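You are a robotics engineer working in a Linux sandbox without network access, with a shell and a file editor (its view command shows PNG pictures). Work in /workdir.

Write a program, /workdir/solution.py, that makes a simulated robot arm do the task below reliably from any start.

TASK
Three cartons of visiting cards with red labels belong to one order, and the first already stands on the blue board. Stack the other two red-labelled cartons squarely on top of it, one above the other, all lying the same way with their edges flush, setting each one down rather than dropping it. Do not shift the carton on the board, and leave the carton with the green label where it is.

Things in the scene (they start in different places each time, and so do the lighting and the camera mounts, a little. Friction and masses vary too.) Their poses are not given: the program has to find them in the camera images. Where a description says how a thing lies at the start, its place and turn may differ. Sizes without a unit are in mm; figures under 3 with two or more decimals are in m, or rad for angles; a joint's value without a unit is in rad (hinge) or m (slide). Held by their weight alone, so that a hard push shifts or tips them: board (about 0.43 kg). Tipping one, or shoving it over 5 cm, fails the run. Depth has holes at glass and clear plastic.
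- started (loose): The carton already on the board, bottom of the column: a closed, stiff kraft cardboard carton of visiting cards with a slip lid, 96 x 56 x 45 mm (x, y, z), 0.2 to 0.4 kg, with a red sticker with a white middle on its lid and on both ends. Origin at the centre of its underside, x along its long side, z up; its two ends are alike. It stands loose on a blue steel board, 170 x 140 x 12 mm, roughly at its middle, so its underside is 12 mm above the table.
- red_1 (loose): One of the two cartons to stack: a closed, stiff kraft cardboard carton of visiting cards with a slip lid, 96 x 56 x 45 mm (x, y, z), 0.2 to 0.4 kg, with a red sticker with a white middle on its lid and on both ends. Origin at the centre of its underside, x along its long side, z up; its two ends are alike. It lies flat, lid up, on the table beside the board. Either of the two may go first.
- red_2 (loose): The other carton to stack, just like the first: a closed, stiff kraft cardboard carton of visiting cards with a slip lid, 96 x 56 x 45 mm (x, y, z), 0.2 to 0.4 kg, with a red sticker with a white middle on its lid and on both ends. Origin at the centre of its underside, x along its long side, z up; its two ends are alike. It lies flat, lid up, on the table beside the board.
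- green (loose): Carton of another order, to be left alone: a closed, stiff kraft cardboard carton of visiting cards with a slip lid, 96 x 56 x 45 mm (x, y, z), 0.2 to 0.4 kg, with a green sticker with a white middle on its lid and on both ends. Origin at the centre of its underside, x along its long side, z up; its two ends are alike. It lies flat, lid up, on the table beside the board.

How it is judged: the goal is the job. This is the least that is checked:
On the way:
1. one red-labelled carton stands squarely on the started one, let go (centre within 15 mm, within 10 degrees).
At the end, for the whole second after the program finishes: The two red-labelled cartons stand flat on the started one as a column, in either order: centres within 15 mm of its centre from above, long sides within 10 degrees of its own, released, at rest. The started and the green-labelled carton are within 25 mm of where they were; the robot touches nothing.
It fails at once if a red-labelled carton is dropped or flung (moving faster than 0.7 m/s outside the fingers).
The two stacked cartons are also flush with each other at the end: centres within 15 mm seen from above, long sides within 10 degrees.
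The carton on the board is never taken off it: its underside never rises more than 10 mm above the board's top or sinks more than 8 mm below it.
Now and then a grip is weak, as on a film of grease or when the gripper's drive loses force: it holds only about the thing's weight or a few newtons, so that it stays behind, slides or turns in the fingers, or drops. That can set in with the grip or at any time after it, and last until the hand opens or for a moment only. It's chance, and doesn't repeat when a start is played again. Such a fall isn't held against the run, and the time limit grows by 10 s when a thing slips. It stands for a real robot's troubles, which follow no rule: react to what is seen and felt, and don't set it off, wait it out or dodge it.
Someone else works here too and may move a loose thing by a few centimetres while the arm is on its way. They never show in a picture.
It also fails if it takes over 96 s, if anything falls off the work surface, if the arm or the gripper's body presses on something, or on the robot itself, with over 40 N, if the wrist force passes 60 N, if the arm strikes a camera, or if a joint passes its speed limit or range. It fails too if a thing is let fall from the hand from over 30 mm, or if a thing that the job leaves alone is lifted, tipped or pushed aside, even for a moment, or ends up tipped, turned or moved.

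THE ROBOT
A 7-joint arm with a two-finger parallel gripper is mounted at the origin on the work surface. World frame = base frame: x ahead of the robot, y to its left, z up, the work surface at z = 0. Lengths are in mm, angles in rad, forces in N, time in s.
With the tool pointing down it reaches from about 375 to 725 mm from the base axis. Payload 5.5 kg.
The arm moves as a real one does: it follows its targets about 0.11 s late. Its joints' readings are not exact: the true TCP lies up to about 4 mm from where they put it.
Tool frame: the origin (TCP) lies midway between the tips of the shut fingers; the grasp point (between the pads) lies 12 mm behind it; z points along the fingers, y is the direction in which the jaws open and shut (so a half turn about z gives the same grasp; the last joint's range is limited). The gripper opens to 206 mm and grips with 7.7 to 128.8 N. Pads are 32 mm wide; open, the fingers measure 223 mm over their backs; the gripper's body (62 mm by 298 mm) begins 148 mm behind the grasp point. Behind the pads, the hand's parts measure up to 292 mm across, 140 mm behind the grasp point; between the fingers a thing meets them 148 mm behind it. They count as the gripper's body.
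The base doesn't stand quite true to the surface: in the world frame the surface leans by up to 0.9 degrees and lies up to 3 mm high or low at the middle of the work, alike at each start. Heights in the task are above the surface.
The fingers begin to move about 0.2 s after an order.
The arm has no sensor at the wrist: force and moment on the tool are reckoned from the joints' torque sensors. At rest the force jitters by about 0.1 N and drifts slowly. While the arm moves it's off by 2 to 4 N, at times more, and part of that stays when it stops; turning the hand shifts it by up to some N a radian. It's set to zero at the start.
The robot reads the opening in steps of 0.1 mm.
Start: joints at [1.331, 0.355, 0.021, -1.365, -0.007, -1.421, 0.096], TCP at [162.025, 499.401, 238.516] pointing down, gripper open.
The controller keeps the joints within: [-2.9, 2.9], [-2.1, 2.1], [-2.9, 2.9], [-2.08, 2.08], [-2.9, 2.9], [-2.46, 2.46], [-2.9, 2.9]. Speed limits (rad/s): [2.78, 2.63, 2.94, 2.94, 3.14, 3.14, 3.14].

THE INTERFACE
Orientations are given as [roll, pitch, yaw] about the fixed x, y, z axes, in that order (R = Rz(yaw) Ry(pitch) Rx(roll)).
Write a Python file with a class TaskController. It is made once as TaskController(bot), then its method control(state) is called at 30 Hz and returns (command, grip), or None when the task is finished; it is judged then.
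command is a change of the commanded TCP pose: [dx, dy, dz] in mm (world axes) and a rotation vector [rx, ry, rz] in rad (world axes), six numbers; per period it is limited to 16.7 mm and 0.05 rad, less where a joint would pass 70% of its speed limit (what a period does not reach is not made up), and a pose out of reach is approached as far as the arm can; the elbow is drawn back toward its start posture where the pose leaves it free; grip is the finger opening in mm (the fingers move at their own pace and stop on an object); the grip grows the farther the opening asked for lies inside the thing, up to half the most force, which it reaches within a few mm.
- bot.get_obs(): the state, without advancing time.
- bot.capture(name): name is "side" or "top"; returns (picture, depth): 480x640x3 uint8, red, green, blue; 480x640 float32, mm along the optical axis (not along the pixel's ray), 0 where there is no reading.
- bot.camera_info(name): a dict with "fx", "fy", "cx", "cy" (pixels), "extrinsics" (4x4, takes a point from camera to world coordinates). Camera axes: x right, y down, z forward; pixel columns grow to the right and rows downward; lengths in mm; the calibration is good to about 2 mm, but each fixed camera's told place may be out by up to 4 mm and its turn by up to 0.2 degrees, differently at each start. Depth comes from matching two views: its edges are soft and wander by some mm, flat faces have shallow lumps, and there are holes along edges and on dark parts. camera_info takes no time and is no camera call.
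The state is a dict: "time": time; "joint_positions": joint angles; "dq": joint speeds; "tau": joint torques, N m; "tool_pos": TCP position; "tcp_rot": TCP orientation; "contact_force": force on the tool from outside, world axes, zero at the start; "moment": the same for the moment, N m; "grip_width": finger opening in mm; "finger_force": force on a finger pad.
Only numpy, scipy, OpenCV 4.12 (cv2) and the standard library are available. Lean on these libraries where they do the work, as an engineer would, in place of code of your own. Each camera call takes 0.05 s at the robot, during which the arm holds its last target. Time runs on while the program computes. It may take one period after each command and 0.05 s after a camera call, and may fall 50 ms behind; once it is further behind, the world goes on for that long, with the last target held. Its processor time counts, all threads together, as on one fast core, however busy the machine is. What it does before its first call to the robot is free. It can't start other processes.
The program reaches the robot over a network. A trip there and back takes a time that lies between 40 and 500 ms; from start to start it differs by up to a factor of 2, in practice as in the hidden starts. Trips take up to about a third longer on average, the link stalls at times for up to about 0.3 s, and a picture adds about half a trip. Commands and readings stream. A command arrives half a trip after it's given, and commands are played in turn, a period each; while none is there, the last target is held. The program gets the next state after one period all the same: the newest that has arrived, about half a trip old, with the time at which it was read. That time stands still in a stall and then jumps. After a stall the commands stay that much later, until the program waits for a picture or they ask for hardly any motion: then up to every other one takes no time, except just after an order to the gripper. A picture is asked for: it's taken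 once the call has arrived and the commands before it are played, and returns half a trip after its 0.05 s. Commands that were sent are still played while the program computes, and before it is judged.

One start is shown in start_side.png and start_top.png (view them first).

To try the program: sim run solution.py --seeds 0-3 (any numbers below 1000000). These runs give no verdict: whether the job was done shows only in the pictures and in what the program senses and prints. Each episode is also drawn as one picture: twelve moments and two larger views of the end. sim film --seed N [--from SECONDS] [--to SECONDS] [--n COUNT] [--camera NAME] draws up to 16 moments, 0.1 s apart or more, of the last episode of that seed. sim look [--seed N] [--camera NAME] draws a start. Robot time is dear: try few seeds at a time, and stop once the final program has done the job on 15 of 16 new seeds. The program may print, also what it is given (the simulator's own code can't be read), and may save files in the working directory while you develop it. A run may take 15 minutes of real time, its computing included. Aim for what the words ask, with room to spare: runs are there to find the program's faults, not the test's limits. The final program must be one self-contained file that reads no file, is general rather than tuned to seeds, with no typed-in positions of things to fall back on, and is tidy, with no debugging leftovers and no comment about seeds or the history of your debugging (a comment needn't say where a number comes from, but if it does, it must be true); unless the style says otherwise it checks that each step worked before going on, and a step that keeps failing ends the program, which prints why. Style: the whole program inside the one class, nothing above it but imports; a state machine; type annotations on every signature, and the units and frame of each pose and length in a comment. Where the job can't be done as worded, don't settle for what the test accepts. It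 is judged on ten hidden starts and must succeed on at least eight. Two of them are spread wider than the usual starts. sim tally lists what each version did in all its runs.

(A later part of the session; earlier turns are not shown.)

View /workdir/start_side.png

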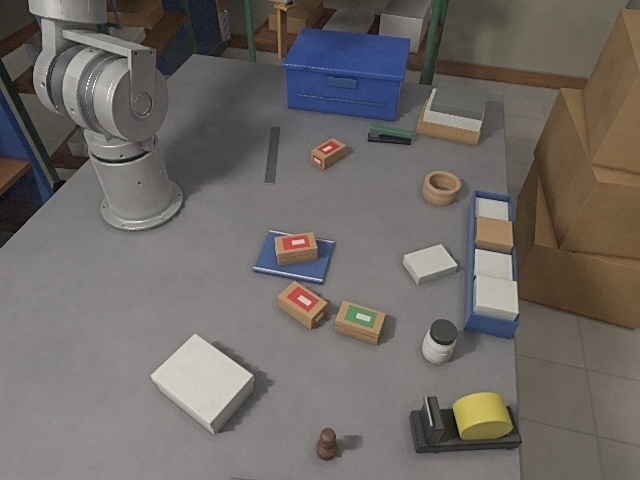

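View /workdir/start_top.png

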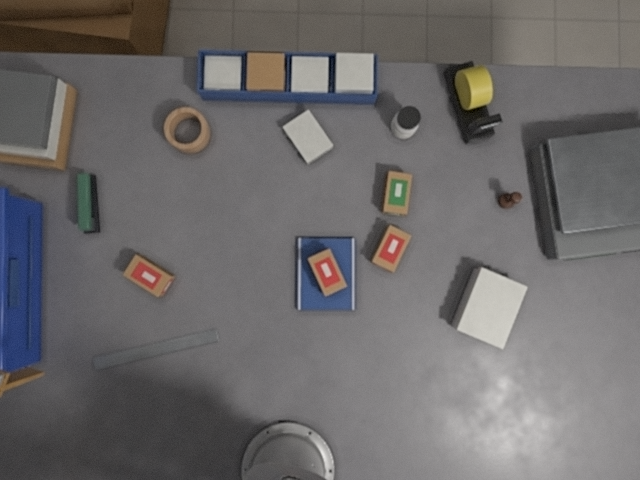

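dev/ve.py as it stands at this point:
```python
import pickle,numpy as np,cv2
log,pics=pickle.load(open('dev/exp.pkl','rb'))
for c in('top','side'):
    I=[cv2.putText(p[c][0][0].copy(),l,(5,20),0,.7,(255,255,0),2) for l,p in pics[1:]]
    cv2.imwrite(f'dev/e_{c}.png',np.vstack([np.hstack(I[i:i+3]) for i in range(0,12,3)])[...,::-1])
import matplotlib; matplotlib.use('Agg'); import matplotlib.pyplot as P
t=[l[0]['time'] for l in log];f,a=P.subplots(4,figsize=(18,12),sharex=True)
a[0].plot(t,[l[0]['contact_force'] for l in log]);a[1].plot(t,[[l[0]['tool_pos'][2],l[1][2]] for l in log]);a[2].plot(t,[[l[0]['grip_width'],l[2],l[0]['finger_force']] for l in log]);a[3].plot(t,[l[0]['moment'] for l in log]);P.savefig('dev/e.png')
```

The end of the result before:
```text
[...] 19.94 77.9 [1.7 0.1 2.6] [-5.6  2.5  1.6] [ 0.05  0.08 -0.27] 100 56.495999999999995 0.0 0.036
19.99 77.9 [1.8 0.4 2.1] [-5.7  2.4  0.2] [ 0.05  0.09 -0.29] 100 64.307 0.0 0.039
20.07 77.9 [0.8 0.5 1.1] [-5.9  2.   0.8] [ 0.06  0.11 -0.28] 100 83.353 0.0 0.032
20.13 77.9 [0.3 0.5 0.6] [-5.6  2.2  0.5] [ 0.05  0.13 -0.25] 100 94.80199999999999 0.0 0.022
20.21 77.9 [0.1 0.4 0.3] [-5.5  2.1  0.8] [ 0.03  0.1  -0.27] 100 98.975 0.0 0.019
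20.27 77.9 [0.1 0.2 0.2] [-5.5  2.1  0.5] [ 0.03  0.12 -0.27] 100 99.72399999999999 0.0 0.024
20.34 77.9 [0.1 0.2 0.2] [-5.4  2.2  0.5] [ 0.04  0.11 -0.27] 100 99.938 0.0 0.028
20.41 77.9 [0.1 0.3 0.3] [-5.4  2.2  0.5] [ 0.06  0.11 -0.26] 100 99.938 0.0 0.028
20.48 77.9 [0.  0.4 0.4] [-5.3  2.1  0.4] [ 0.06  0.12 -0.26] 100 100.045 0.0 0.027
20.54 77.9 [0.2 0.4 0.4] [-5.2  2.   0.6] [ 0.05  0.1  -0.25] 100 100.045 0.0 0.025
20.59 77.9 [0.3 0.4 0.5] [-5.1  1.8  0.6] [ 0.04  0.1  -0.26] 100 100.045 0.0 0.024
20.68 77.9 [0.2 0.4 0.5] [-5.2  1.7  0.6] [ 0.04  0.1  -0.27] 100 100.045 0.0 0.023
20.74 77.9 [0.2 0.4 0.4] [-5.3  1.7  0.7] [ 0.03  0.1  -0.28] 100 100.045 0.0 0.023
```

```bash
cd /workdir; cat > dev/ve2.py <<'E'
import pickle,numpy as np,cv2
np.set_printoptions(suppress=True,linewidth=200)
log,pics=pickle.load(open('dev/exp.pkl','rb'))
C={'hover':(318,160),'down':(318,160),'shut':(318,160),'lift':(316,135),'near':(366,195),'over':(362,215),'touch':(362,215),'open':(362,215),'up':(362,215),'hover2':(298,285),'hover3':(298,285),'hover4':(362,215)}
I=[]
for l,p in pics[1:]:
    u,v=C[l];I.append(cv2.putText(cv2.resize(p['side'][0][0][v-40:v+40,u-40:u+40],None,fx=6,fy=6,interpolation=cv2.INTER_CUBIC),l,(5,20),0,.7,(255,255,0),2))
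cv2.imwrite('dev/e.png',np.vstack([np.hstack(I[i:i+4]) for i in range(0,12,4)])[...,::-1])
for s,p,g in log:
    if g==40 and s['time']>8.5 and abs(s['finger_force']-64.4)>1: print(s['time'],s['finger_force'],s['grip_width'])
E
python3 dev/ve2.py
```

View /workdir/dev/e.png

```text
8.5167 0.0 65.591
8.55 0.19346872810274363 57.138
10.9833 27.664680182933807 55.854
11.0167 25.385538339614868 55.854
```

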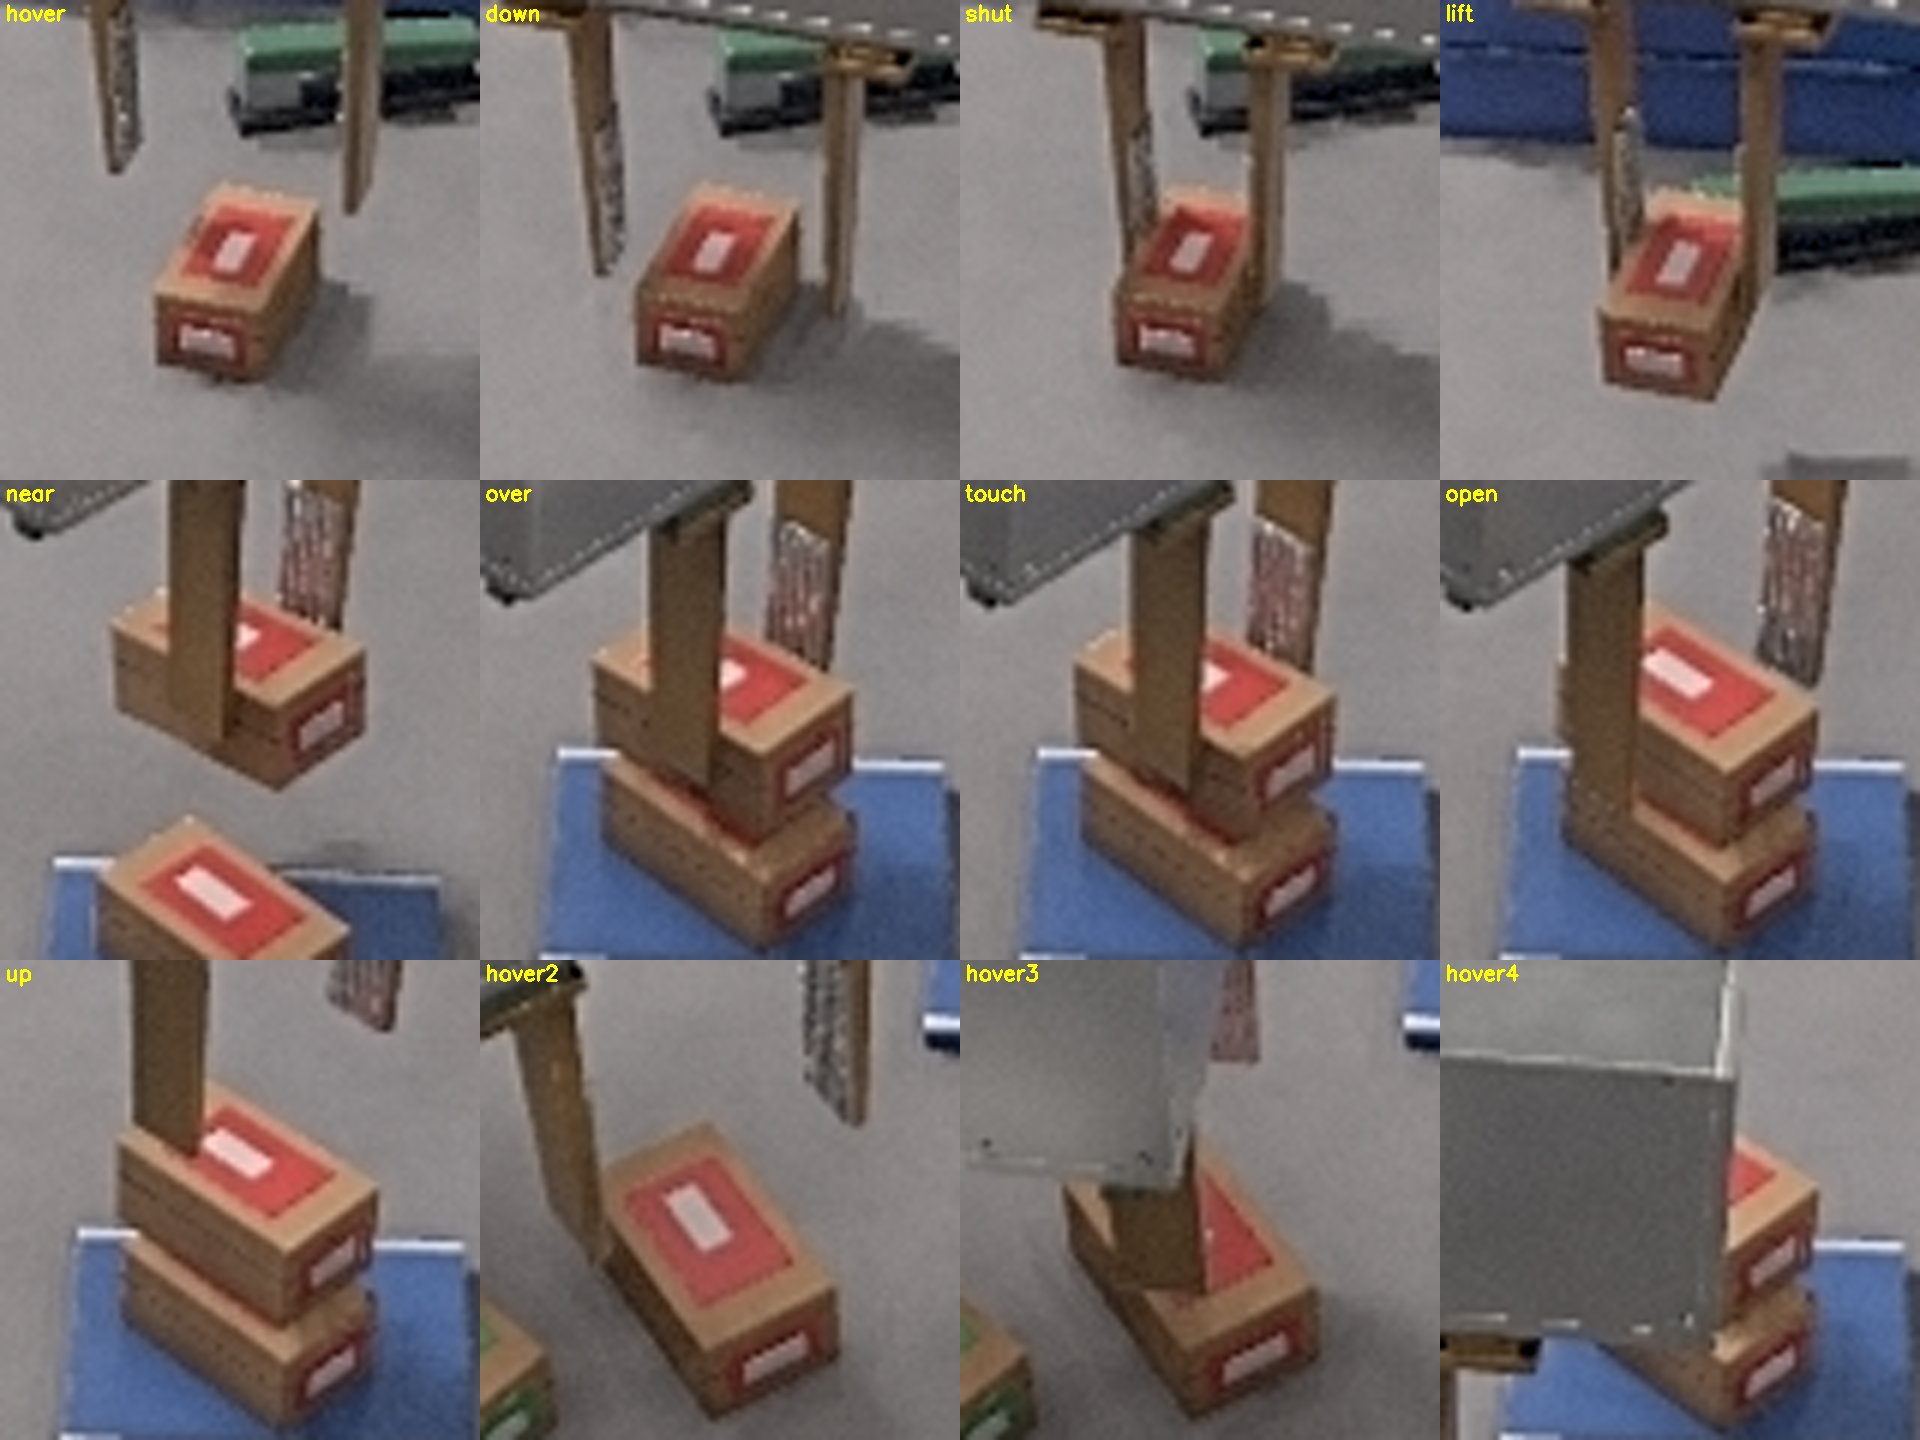

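```bash
cd /workdir; cat > dev/ve3.py <<'E'
import pickle,numpy as np,cv2
from scipy.spatial.transform import Rotation as R
np.set_printoptions(suppress=True,linewidth=200,precision=1)
log,pics=pickle.load(open('dev/exp.pkl','rb'))
T=dict(hover=4.13,down=7.42,shut=9.43,lift=11.68,near=14.93,over=17.18,touch=19.01,open=20.77,up=23.06,hover2=26.8,hover3=29.21,hover4=32.45)
def proj(P,i):
    E=i['extrinsics'];Q=(P-E[:3,3])@E[:3,:3]; return np.c_[Q[...,0]/Q[...,2]*i['fx']+i['cx'],Q[...,1]/Q[...,2]*i['fy']+i['cy']]
I=[];J=[]
for l,p in pics[1:]:
    st=min((s for s,_,_ in log),key=lambda s:abs(s['time']-T[l]));Rm=R.from_euler('xyz',st['tcp_rot']).as_matrix();w=st['grip_width']/2
    for cam,out in(('side',I),('top',J)):
        (im,dep),i=p[cam]
        u,v=proj((st['tool_pos']+[0,0,70])[None],i)[0].astype(int);u=max(u,80)
        im=cv2.resize(im[v-80:v+80,u-80:u+80],None,fx=3,fy=3,interpolation=cv2.INTER_CUBIC)
        for lo,hi in[((-16,w,-160),(16,w+9,0)),((-16,-w-9,-160),(16,-w,0)),((-31,-149,-250),(31,149,-160))]:
            c=np.array([[a,b,d] for a in(lo[0],hi[0]) for b in(lo[1],hi[1]) for d in(lo[2],hi[2])])@Rm.T+st['tool_pos']
            q=(proj(c,i)-[u-80,v-80]+.5)*3-.5
            cv2.polylines(im,[cv2.convexHull(q.round().astype('i4'))],True,(0,255,0),1)
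        out.append(im)
cv2.imwrite('dev/e.png',np.vstack([np.hstack(I[i:i+4]) for i in range(0,12,4)]+[np.hstack(J[:4])])[...,::-1])
E
python3 dev/ve3.py
```

View /workdir/dev/e.png

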